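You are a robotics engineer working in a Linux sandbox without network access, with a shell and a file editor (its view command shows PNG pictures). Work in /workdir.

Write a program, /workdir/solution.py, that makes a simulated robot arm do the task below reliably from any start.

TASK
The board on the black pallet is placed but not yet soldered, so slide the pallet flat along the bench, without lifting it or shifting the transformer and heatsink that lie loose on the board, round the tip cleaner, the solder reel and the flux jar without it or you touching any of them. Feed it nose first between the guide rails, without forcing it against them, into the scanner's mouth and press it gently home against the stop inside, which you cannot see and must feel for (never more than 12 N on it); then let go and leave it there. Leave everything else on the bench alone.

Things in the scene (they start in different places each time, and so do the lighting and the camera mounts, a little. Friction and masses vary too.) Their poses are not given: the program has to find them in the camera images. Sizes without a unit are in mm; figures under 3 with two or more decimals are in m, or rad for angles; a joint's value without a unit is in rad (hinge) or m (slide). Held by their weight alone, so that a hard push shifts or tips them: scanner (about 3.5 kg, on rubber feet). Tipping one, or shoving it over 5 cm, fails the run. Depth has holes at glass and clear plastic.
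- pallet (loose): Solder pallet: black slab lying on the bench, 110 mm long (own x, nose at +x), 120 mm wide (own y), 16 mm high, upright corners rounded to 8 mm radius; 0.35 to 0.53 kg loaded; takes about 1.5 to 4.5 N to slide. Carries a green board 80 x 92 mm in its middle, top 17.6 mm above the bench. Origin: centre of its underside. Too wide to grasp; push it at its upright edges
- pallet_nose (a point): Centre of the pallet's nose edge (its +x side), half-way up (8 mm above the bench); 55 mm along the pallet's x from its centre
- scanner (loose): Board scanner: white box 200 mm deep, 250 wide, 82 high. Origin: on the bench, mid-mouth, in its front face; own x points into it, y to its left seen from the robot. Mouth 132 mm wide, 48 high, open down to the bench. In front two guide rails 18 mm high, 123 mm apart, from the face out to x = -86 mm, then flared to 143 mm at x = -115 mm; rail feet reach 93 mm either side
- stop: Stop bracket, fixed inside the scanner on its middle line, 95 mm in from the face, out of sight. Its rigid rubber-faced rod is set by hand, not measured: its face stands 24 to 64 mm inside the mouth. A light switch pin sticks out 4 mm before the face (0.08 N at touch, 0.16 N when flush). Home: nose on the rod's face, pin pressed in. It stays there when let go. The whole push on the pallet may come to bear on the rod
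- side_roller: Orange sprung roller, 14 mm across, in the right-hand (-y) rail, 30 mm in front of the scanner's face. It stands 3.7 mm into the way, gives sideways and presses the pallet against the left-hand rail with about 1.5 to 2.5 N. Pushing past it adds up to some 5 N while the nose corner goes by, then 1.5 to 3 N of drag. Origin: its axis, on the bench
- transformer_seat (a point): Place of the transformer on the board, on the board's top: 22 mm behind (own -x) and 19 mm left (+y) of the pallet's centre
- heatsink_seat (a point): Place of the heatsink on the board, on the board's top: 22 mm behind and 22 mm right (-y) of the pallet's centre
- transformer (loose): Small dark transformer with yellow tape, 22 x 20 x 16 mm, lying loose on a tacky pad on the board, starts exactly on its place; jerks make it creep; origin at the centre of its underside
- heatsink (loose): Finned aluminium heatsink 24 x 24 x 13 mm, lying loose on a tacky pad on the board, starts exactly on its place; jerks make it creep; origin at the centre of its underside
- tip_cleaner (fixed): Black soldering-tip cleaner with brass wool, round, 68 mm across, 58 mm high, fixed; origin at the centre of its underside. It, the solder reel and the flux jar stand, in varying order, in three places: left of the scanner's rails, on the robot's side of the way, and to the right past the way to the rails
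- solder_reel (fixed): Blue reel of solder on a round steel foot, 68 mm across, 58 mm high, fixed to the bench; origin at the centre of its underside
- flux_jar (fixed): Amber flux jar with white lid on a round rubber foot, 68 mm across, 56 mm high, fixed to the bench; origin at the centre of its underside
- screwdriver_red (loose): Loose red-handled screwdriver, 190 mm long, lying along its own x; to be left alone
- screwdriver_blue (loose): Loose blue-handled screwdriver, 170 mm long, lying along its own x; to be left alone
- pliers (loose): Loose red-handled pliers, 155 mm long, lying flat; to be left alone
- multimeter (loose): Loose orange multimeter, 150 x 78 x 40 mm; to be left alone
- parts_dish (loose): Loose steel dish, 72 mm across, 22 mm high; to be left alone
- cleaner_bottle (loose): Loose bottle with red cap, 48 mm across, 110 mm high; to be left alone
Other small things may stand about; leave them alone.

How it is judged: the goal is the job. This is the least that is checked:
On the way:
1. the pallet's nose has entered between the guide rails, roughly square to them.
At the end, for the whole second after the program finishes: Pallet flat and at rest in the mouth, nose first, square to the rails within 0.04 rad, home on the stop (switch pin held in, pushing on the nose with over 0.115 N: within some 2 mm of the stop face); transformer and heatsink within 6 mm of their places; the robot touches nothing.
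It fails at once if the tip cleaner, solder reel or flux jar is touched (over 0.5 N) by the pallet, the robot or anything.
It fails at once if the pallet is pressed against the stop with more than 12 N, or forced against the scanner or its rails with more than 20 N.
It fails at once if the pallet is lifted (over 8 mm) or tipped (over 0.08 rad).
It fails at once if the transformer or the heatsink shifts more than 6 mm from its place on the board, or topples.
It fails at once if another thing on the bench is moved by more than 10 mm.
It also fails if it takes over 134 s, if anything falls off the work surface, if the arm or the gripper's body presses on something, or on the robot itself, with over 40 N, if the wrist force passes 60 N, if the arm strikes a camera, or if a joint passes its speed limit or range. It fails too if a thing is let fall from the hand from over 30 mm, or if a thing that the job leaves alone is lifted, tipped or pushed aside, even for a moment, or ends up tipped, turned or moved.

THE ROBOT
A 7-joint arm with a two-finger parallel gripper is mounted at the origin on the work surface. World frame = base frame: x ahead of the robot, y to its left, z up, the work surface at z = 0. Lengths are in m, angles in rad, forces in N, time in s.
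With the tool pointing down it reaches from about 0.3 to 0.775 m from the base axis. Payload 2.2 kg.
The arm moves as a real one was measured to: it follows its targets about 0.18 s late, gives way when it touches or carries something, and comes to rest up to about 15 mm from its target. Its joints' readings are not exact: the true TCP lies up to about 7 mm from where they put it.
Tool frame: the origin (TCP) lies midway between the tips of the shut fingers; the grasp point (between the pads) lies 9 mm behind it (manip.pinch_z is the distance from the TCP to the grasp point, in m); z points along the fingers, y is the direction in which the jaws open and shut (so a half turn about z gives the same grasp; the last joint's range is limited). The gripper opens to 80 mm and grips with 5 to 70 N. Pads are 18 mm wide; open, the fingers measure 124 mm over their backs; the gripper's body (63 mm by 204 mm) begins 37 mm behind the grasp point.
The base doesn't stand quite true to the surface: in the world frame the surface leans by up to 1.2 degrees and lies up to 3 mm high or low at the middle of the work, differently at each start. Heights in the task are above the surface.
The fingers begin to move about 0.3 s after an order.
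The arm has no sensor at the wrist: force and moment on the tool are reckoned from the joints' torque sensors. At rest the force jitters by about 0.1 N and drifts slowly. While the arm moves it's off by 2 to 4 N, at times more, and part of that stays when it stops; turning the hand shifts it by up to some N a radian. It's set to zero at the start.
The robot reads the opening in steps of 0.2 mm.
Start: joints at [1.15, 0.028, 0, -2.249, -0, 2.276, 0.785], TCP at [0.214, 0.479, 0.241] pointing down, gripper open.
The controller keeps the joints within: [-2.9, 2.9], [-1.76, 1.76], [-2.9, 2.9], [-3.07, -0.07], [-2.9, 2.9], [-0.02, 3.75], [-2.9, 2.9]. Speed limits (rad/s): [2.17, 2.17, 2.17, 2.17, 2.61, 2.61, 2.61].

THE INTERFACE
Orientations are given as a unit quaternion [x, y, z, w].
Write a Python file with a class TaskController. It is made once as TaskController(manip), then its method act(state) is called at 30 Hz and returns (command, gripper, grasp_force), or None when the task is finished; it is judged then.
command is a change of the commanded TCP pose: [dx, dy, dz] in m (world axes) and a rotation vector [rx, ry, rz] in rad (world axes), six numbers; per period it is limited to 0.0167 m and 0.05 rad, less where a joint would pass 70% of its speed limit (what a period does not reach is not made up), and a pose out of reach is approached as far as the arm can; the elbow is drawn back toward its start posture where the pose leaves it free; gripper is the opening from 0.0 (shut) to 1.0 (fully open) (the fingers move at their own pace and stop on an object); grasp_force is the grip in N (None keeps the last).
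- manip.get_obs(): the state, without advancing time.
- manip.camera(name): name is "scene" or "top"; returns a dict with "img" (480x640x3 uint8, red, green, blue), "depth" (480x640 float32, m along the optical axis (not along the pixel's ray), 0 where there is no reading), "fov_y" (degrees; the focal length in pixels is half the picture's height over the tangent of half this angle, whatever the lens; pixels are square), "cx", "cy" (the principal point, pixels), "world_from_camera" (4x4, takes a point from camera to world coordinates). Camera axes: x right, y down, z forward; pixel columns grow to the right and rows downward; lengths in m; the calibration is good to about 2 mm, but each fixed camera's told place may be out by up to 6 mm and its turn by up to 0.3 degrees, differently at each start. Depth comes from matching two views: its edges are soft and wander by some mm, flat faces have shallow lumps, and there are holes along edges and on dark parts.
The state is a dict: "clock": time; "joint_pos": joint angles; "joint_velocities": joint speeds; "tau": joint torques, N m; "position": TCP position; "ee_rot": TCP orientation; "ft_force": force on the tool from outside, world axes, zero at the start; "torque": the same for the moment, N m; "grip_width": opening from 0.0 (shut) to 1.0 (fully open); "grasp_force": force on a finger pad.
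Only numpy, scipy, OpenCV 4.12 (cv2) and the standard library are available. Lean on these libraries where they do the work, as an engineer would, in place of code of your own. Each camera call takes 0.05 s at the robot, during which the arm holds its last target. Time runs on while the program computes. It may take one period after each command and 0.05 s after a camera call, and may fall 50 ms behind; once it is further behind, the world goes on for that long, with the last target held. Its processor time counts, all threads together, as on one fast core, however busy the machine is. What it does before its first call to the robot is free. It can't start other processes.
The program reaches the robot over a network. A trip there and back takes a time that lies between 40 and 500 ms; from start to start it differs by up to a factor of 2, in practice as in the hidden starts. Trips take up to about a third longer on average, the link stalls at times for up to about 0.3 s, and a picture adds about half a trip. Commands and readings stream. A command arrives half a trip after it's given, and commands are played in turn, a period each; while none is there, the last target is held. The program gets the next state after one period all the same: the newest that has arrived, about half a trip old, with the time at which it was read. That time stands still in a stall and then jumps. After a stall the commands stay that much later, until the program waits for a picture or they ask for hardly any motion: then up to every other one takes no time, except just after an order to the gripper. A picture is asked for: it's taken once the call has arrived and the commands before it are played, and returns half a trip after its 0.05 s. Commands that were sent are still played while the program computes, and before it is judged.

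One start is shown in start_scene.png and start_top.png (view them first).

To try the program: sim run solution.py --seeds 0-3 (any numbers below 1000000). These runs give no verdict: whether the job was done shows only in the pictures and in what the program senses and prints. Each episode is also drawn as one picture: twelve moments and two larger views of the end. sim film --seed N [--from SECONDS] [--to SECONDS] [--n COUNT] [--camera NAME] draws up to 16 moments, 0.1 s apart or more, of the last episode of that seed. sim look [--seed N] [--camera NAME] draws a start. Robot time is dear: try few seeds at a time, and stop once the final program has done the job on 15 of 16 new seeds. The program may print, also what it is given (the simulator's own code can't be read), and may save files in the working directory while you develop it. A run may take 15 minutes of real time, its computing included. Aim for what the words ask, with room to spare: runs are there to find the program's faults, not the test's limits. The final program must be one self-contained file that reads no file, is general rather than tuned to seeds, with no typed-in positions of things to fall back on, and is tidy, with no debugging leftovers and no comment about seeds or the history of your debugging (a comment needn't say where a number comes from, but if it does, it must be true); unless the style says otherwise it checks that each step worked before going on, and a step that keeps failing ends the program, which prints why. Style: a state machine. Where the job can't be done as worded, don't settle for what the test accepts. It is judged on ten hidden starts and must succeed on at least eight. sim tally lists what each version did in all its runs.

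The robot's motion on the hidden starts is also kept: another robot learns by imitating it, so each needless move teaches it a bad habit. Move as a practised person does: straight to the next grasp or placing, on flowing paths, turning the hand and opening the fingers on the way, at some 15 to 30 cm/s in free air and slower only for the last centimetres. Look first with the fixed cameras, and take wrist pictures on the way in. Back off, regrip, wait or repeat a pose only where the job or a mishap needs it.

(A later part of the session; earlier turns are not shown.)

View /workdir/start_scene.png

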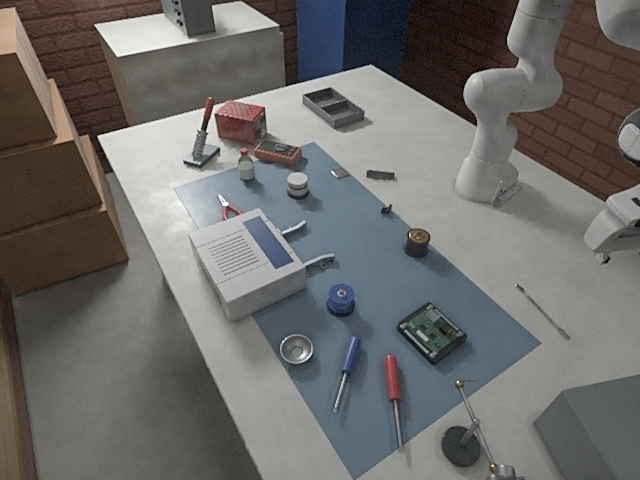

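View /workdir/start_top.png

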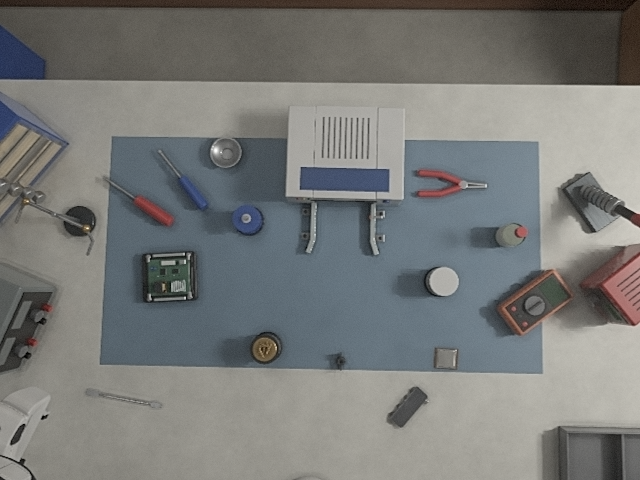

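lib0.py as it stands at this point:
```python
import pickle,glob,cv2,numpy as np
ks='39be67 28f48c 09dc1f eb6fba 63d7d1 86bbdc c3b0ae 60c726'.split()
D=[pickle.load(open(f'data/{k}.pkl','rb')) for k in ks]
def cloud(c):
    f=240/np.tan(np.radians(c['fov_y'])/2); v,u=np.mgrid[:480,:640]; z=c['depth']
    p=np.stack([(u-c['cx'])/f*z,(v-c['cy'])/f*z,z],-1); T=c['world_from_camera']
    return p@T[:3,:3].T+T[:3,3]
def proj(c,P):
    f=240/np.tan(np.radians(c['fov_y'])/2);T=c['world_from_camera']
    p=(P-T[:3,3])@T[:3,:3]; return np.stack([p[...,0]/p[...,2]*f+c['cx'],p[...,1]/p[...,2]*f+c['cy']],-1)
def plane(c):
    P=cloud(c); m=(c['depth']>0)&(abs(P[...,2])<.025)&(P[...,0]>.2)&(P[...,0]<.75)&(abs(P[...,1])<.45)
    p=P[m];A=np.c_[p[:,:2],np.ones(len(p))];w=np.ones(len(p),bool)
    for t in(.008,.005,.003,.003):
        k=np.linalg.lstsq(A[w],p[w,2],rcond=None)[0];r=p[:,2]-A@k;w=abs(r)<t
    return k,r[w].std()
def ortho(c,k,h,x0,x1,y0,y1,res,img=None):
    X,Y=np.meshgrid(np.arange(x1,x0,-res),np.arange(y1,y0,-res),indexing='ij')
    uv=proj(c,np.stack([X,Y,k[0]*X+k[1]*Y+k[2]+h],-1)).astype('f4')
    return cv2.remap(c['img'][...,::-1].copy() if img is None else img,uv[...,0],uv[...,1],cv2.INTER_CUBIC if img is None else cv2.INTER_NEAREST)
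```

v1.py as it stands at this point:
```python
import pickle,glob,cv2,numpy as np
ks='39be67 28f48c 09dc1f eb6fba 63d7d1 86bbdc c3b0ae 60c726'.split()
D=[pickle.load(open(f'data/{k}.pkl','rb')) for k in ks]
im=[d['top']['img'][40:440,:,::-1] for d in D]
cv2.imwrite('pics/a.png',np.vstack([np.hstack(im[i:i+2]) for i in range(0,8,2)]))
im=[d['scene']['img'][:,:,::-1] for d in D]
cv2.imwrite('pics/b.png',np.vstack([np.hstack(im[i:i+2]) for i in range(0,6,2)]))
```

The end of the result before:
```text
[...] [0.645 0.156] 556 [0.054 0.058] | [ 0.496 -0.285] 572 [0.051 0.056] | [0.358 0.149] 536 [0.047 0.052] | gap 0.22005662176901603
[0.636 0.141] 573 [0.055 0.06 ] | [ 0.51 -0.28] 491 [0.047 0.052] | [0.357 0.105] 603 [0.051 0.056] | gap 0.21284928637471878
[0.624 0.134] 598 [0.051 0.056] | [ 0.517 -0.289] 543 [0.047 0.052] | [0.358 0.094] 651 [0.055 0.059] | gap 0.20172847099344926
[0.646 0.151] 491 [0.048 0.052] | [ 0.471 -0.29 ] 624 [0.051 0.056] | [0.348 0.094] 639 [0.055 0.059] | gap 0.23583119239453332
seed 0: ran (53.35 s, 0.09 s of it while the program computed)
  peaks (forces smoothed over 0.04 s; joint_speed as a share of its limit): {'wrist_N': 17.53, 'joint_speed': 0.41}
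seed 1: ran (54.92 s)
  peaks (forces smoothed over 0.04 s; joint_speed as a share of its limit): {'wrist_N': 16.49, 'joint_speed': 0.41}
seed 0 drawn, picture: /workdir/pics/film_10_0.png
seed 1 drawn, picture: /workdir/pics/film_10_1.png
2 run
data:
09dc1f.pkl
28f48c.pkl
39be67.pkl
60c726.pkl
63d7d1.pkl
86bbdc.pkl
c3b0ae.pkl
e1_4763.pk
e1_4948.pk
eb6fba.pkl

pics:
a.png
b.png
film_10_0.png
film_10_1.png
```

```bash
cd /workdir; cat > plot.py <<'E'
import cv2,numpy as np
def plot(fn,t,panels,W=1700,H=230,marks=()):
    out=[]
    for name,Y in panels:
        Y=np.asarray(Y,float).reshape(len(t),-1);im=np.full((H,W,3),255,'u1');lo,hi=np.nanmin(Y),np.nanmax(Y)+1e-9
        fx=lambda x:(60+(np.asarray(x)-t[0])/(t[-1]-t[0])*(W-70)).astype(int);fy=lambda y:(H-15-(np.asarray(y)-lo)/(hi-lo)*(H-30)).astype(int)
        st=10**np.floor(np.log10((hi-lo)/2.5)); st*=1 if (hi-lo)/st<10 else 2.5 if 0 else 2 if (hi-lo)/st<18 else 5
        for g in np.arange(np.ceil(lo/st)*st,hi,st):
            cv2.line(im,(60,int(fy(g))),(W,int(fy(g))),(220,)*3);cv2.putText(im,'%.4g'%round(g,6),(2,int(fy(g))+4),0,.4,0)
        for g in np.arange(np.ceil(t[0]),t[-1],1 if t[-1]-t[0]<30 else 2):
            cv2.line(im,(int(fx(g)),0),(int(fx(g)),H),(230,)*3);cv2.putText(im,'%d'%g,(int(fx(g)),H-2),0,.4,0)
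        for g in marks: cv2.line(im,(int(fx(g)),0),(int(fx(g)),H),(200,0,200))
        for j in range(Y.shape[1]):
            cv2.polylines(im,[np.c_[fx(t),fy(Y[:,j])].astype('i4')],False,[(0,0,220),(0,150,0),(220,0,0),(0,0,0),(0,150,200),(200,0,200),(150,150,0)][j],1,cv2.LINE_AA)
        cv2.putText(im,name,(70,14),0,.5,0);out.append(im)
    cv2.imwrite(fn,np.vstack(out))
E
cat > v4.py <<'E'
from lib0 import *
from plot import plot
from scipy.spatial.transform import Rotation as R
log,pics=pickle.load(open('data/e1_4763.pk','rb'))
g=lambda k:np.array([l[k] for l in log])
t=np.arange(len(log))/30
rot=(R.from_quat(g('ee_rot'))*(R.from_euler('z',g('yaw')[:,None])*R.from_euler('x',np.pi)).inv()).as_rotvec()
plot('pics/a.png',t,[('cmd',g('cmd')),('pos-cmd mm',np.clip((g('position')-g('cmd'))*1e3,-25,25)),('rot err',np.clip(rot,-.05,.05)),('F',g('ft_force')),('M',g('torque')),('clock-t',g('clock')-t)],H=260)
for f in('e1_4763','e1_4948'):
  log,pics=pickle.load(open(f'data/{f}.pk','rb'))
  k=plane(pics[0]['top'])[0];k2=plane(pics[0]['scene'])[0]
  for p in pics:
    l=log[min(p['i'],len(log)-1)];x=p['st']['position'];print(x.round(4),((x-l['cmd'])*1e3).round(1),p['st']['ft_force'].round(1),'h top/scene',((x[2]-k@[*x[:2],1])*1e3).round(1),((x[2]-k2@[*x[:2],1])*1e3).round(1),p['st']['grip_width'])
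cv2.imwrite('pics/b.png',np.vstack([np.hstack([p[n]['img'][...,::-1] for p in (pics[2],pics[3],pics[4])]) for n in('top','scene')]+[np.hstack([pics[5]['top']['img'],pics[5]['scene']['img'],pics[6]['scene']['img']])[...,::-1]]))
E
python3 v4.py
```

View /workdir/pics/a.png

View /workdir/pics/b.png

```text
[0.2146 0.4796 0.242 ] [-0.  0.  0.] [-0.  -0.5 -0. ] h top/scene 229.9 228.7 1.0002484472049689
[0.477  0.4355 0.0629] [-3.  -4.5  2.9] [-5.6  0.8 -0.8] h top/scene 51.8 50.7 0.8001987577639752
[0.4754 0.4349 0.0119] [-4.6 -5.1 17.2] [-7.9 -2.9  9. ] h top/scene 0.8 -0.2 0.8001987577639752
[0.4868 0.2028 0.0961] [ 6.8  2.8 -3.9] [-3.2  2.  -1.6] h top/scene 87.4 87.3 0.8001987577639752
[ 0.4744 -0.0284  0.0058] [-5.6  1.6 16.5] [-12.    0.3  11.2] h top/scene -0.5 0.4 0.8001987577639752
[ 0.4183 -0.0995  0.0041] [-1.7  0.5 10.1] [-2.2 -3.5 16.2] h top/scene -1.6 -0.4 0.8001987577639752
[ 0.5753 -0.1009  0.0431] [-4.7 -0.9  3.1] [ 5.8 -4.9 -1.2] h top/scene 37.7 39.0 0.8001987577639752
[0.2146 0.4796 0.242 ] [-0.  0.  0.] [-0.2  0.2 -0. ] h top/scene 241.8 240.4 1.0002484472049689
[0.477  0.4355 0.0629] [-3.  -4.5  2.9] [ 1.6  4.4 -1.7] h top/scene 67.1 65.0 0.8001987577639752
[0.4755 0.435  0.0043] [-4.5 -5.  17.6] [-0.9  0.2 10.3] h top/scene 8.5 6.4 0.8001987577639752
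[0.4868 0.2028 0.0961] [ 6.8  2.8 -3.9] [0.9 4.3 1. ] h top/scene 101.2 98.7 0.8001987577639752
[ 0.4745 -0.0284  0.0039] [-5.5  1.6 19.5] [-5.7  2.3 12.8] h top/scene 9.5 6.5 0.8001987577639752
[ 0.4188 -0.0996  0.005 ] [-1.2  0.4 12.7] [-11.3   2.   13. ] h top/scene 10.0 7.0 0.8001987577639752
[ 0.5753 -0.1009  0.0432] [-4.7 -0.9  3.2] [-5.7  0.6  0.1] h top/scene 50.6 47.3 0.8001987577639752
```

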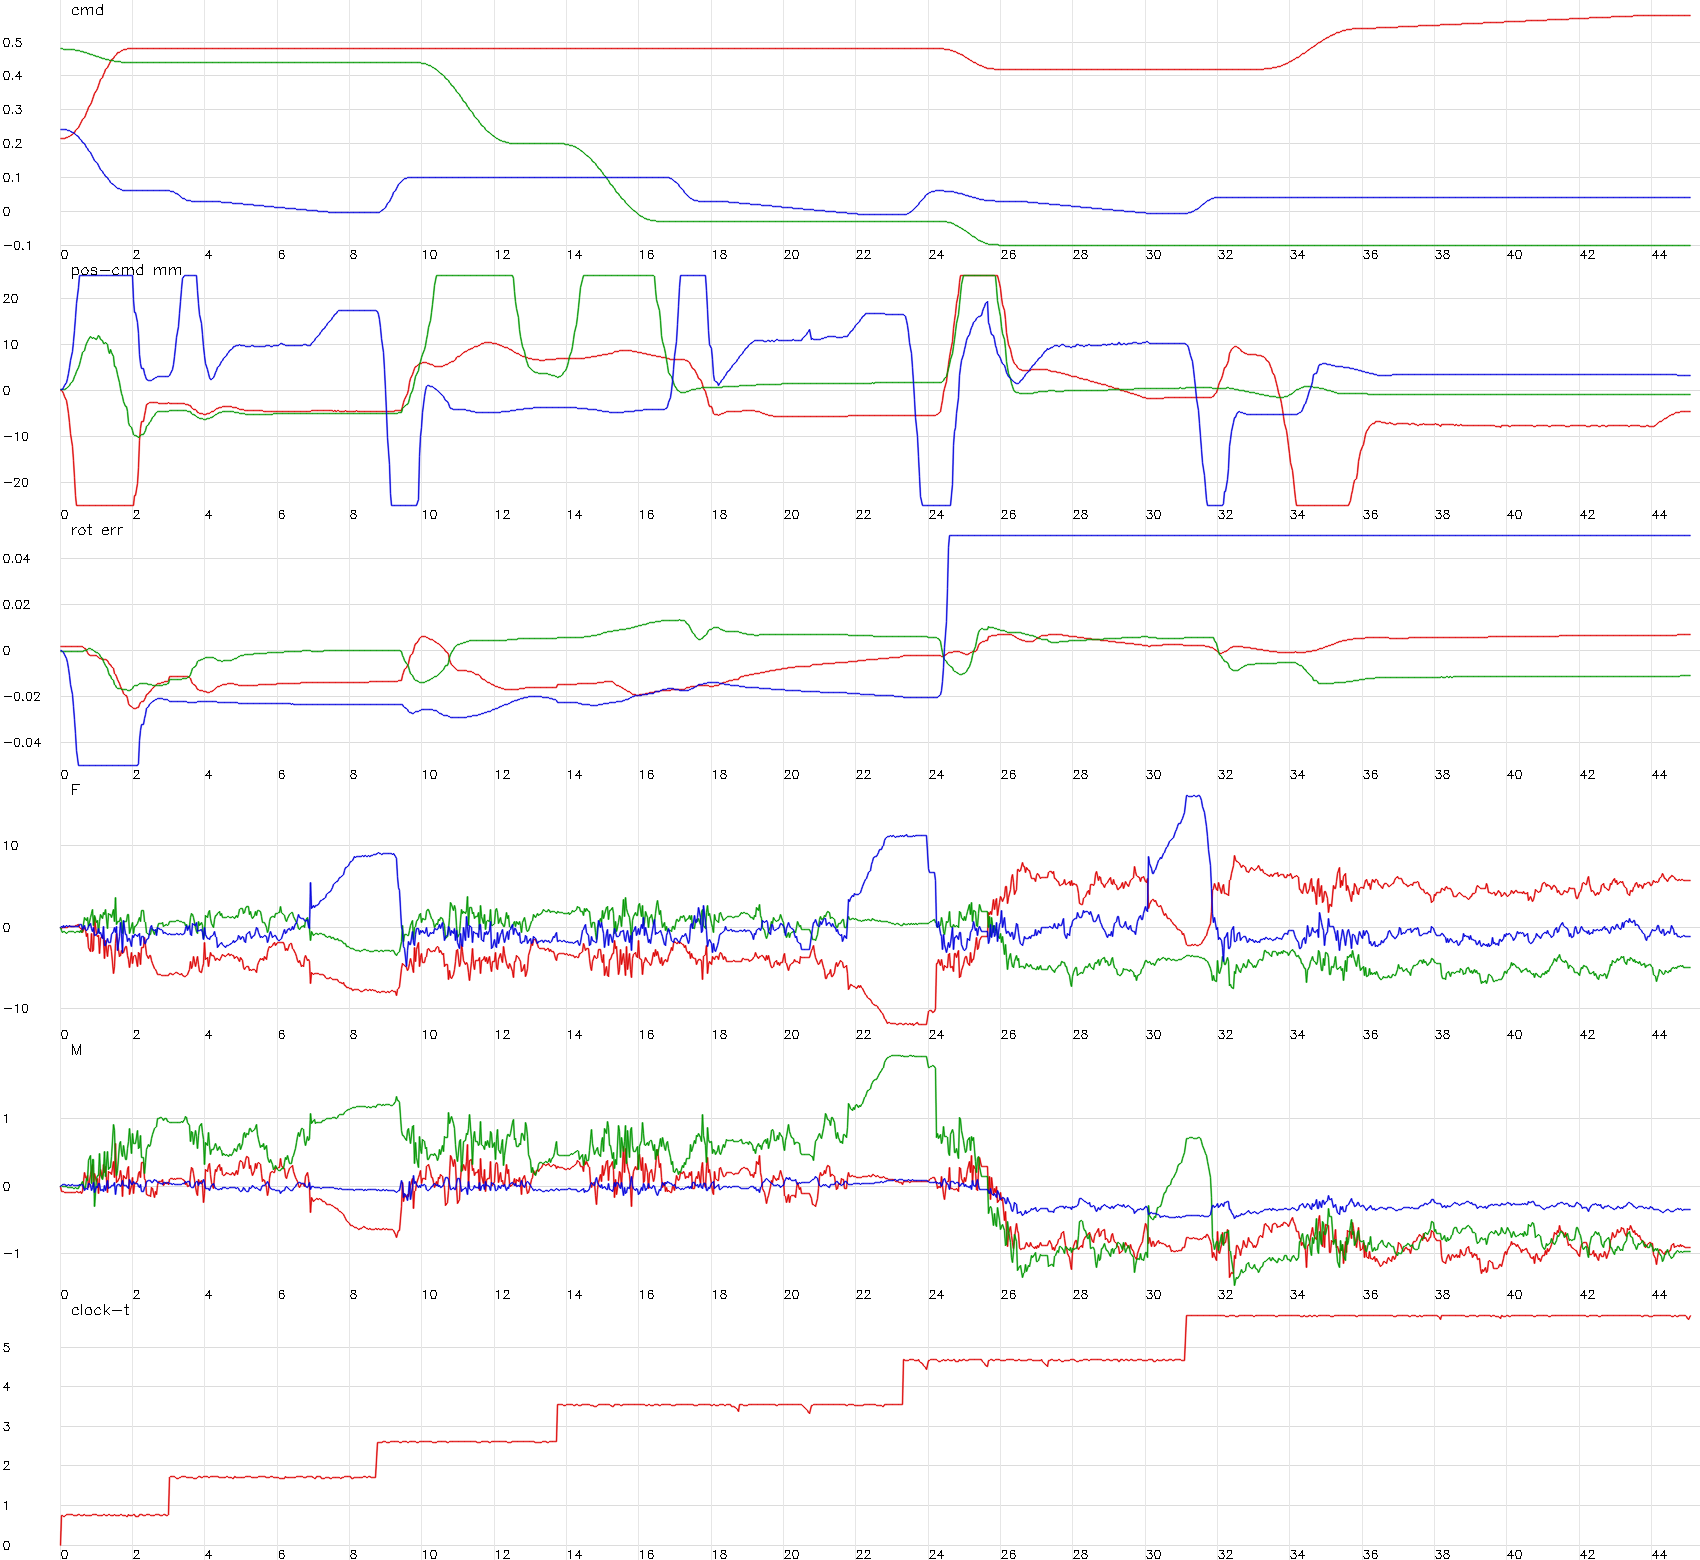

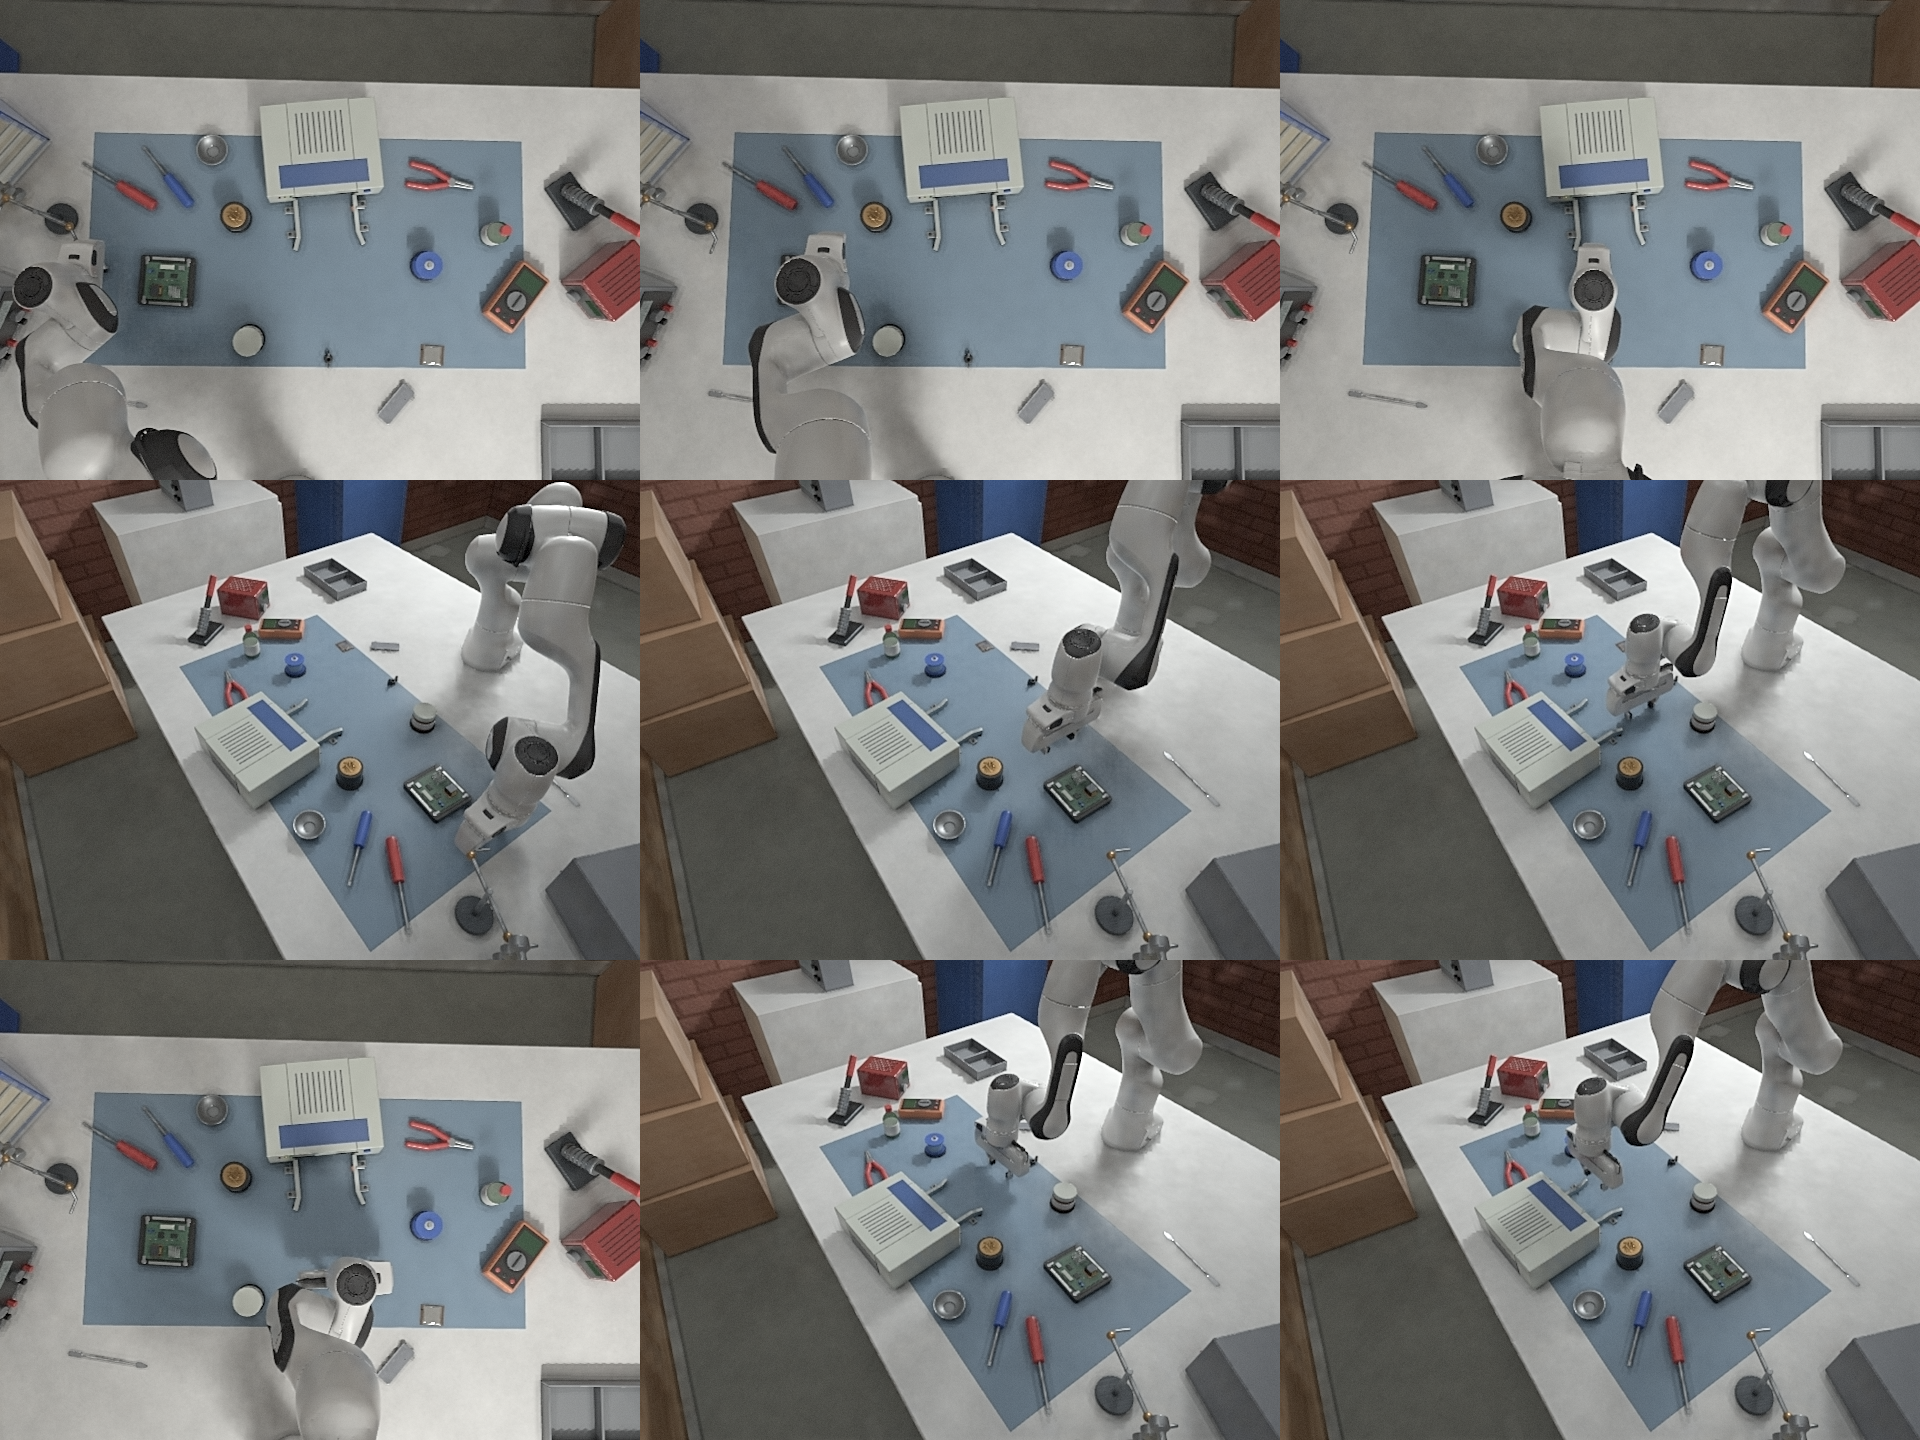

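```bash
cd /workdir; cat > kin.py <<'E'
import numpy as np
from scipy.spatial.transform import Rotation as R
DH=[(0,.333,0),(0,0,-1),(0,.316,1),(.0825,0,1),(-.0825,.384,-1),(0,0,1),(.088,0,1)]
def fk(q,tcp=.107+.1122):
    T=np.eye(4);o=[];z=[]
    for (a,d,al),t in zip(DH,q):
        ca,sa=(1,0) if al==0 else (0,al);c,s=np.cos(t),np.sin(t)
        T=T@np.array([[c,-s,0,a],[s*ca,c*ca,-sa,-d*sa],[s*sa,c*sa,ca,d*ca],[0,0,0,1]]);o.append(T[:3,3]);z.append(T[:3,2])
    p=T[:3,3]+T[:3,2]*tcp;z=np.array(z)
    return p,T[:3,:3]@R.from_euler('z',-np.pi/4).as_matrix(),np.vstack([np.cross(z,p-np.array(o)).T,z.T])
E
cat > v5.py <<'E'
from lib0 import *
from kin import *
from plot import plot
log,pics=pickle.load(open('data/e1_4763.pk','rb'))
g=lambda k:np.array([l[k] for l in log])
q=g('joint_pos');t=np.arange(len(log))/30
for i in(0,300,1000):
    p,Rm,J=fk(q[i]);print(p-log[i]['position'],(R.from_matrix(Rm)*R.from_quat(log[i]['ee_rot']).inv()).as_rotvec())
# target joints: same q3 as measured
n=11;E=[]
yaw=g('yaw');dy=np.diff(yaw,prepend=yaw[0]);yaw=yaw[0]+np.cumsum(np.clip(dy,-.05,.05))
for i in range(len(log)):
    j=max(i-n,0);x=q[i].copy();Rt=R.from_euler('z',yaw[j])*R.from_euler('x',np.pi)
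    for _ in range(3):
        p,Rm,J=fk(x);e=np.r_[log[j]['cmd']-p,(Rt*R.from_matrix(Rm).inv()).as_rotvec()];x+=np.linalg.pinv(J)@e
    E.append(x-q[i])
E=np.array(E);v=g('joint_velocities')
plot('pics/a.png',t,[('q3,q5',q[:,[2,4]])]+[(f'err q{j+1} , .18*vel, resid',np.clip(np.c_[E[:,j],v[:,j]*.18,E[:,j]-v[:,j]*.18],-.03,.03)) for j in range(7)],H=210)
ims=[]
for f in('e1_4763','e1_4948'):
  log,pics=pickle.load(open(f'data/{f}.pk','rb'));row=[];row2=[]
  for p in pics[1:]:
    c=p['top'];x=p['st']['position'];Rm=R.from_quat(p['st']['ee_rot']).as_matrix();P=cloud(c);L=(P-x)@Rm
    m=(np.hypot(L[...,0],L[...,1])<.018)&(c['depth']>0)&(L[...,2]<-.25);h=np.median(L[m][:,2]);print(f,h.round(4),m.sum())
    X,Y=np.meshgrid(np.arange(-.06,.06,.0004),np.arange(-.06,.06,.0004));uv=proj(c,np.stack([X,Y,X*0+h],-1)@Rm.T+x).astype('f4')
    row.append(cv2.remap(c['img'][...,::-1].copy(),uv[...,0],uv[...,1],2))
    hi=cv2.applyColorMap(np.clip((h-L[...,2]+.02)/.03*255,0,255).astype('u1'),cv2.COLORMAP_TURBO);hi[c['depth']==0]=0
    row2.append(cv2.remap(hi,uv[...,0],uv[...,1],0))
  ims+=[np.hstack(row),np.hstack(row2)]
cv2.imwrite('pics/b.png',np.vstack(ims))
E
python3 v5.py
```

View /workdir/pics/a.png

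View /workdir/pics/b.png

```text
[ 4.99600361e-16 -1.66533454e-16  0.00000000e+00] [-7.30933515e-10 -1.64129755e-09  1.15670518e-06]
[ 1.66533454e-16 -2.77555756e-16  4.16333634e-17] [-1.65894371e-08 -6.38791330e-09  1.15656997e-06]
[-1.11022302e-16 -5.55111512e-16  6.93889390e-18] [-6.74788575e-09 -2.72414361e-11  1.15668689e-06]
e1_4763 -0.2964 364
e1_4763 -0.2968 315
e1_4763 -0.2978 412
e1_4763 -0.2973 349
e1_4763 -0.2969 356
e1_4763 -0.2972 363
e1_4948 -0.2888 409
e1_4948 -0.289 339
e1_4948 -0.2884 435
e1_4948 -0.2869 359
e1_4948 -0.2865 363
e1_4948 -0.286 374
```

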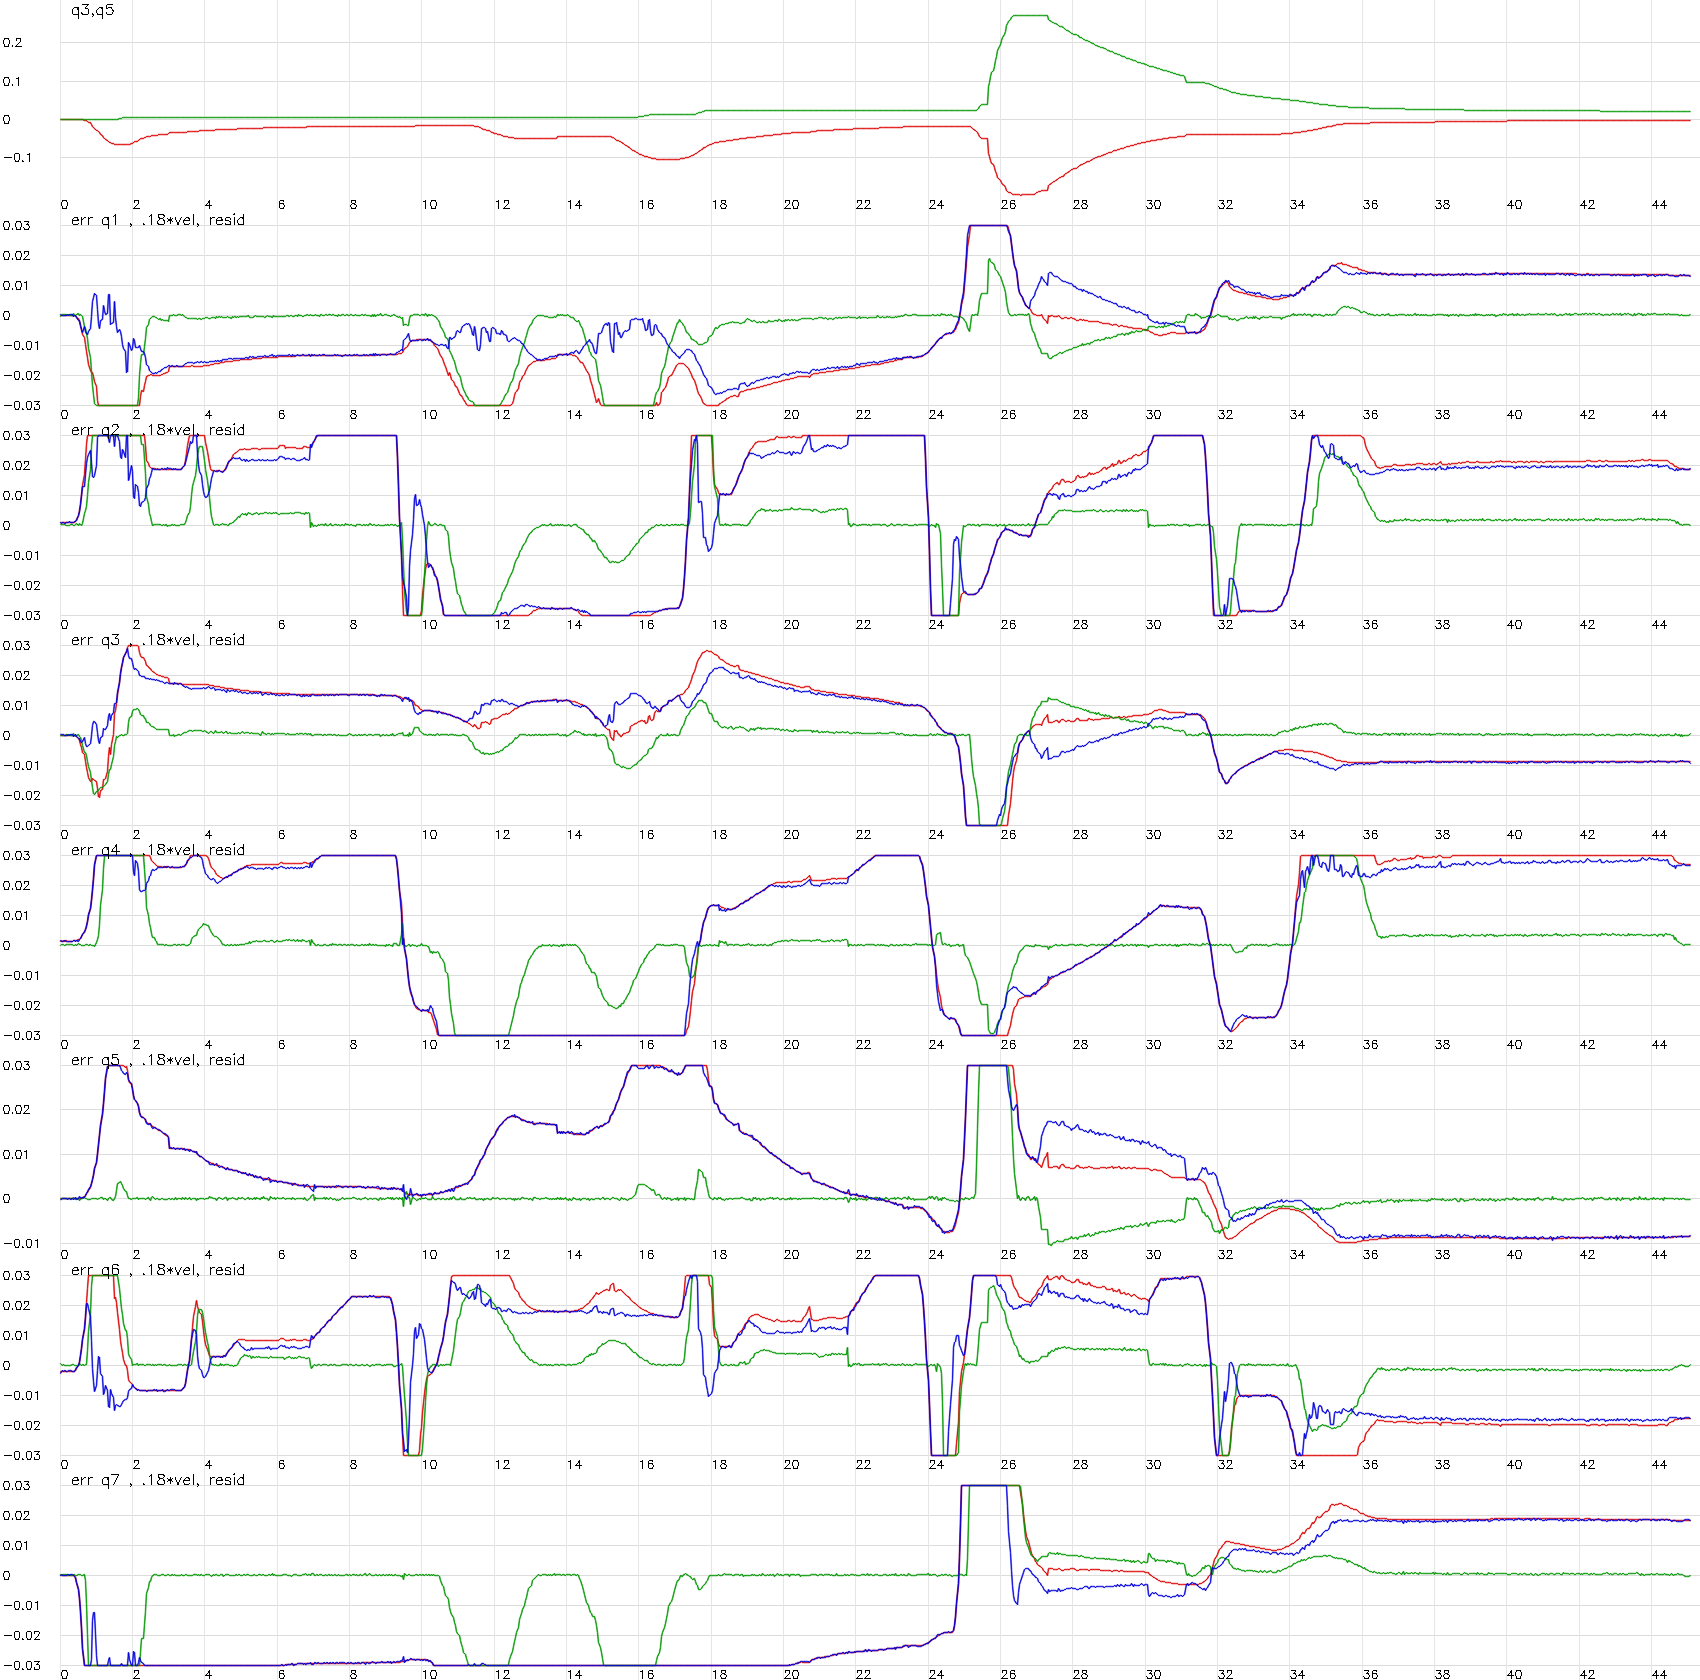

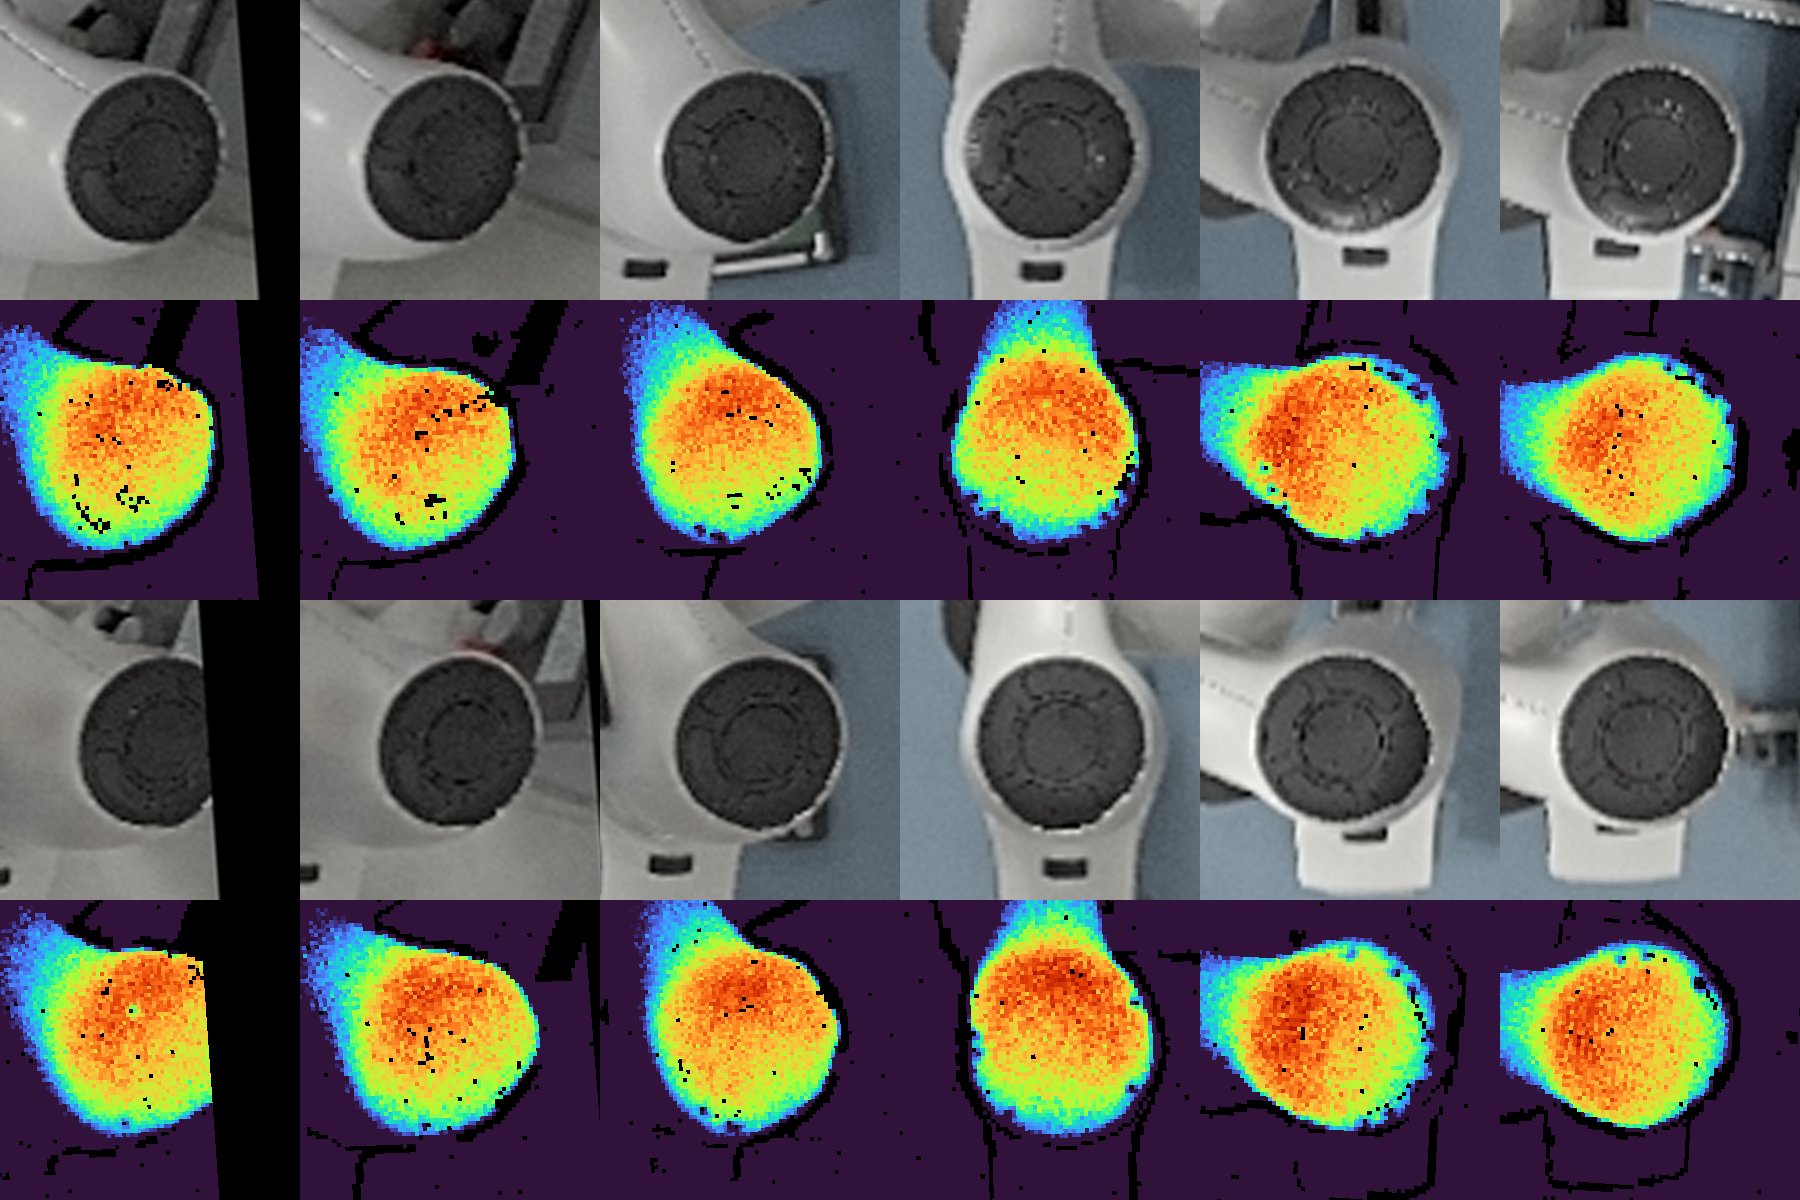

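```bash
cd /workdir; cat > v6.py <<'E'
from lib0 import *
from kin import *
from plot import plot
log,pics=pickle.load(open('data/e1_4763.pk','rb'))
g=lambda k:np.array([l[k] for l in log])
q=g('joint_pos');t=np.arange(len(log))/30;v=g('joint_velocities')
yaw=g('yaw');dy=np.diff(yaw,prepend=yaw[0]);yaw=yaw[0]+np.cumsum(np.clip(dy,-.05,.05))
Kx=np.array([750,750,750,15,15,15]);Kq=np.array([40,30,50,25,35,25,10]);Dx=np.array([37,37,37,2,2,2]);Dq=np.array([4,6,5,5,3,2,1])
n=11;T=[];T2=[]
for i in range(len(log)):
    j=max(i-n,0);x=q[i].copy();Rt=R.from_euler('z',yaw[j])*R.from_euler('x',np.pi)
    for _ in range(3):
        p,Rm,J=fk(x);e=np.r_[log[j]['cmd']-p,(Rt*R.from_matrix(Rm).inv()).as_rotvec()];x+=np.linalg.pinv(J)@e
    J=fk(q[i])[2];e=x-q[i]
    T.append(Kq*e+J.T@(Kx*(J@e))-Dq*v[i]-J.T@(Dx*(J@v[i])))
    Kx2=np.array([400,400,400,15,15,15]);T2.append(Kq*e+J.T@(Kx2*(J@e))-Dq*v[i]-J.T@(Dx*(J@v[i])))
T=np.array(T);T2=np.array(T2)
plot('pics/a.png',t,[(f'q{j+1} tau750, sign, tau400',np.clip(np.c_[T[:,j],np.tanh(v[:,j]/.01)*.5,T2[:,j]],-2.5,2.5)) for j in range(7)],H=230)
for d in D:
    print(proj(d['top'],np.array([.5,.42,.335])).round(), end='')
E
python3 v6.py
```

View /workdir/pics/a.png

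```text
[ 44. 267.][ 34. 270.][ 52. 265.][ 44. 256.][ 42. 289.][ 42. 269.][ 32. 273.][ 50. 258.]
```

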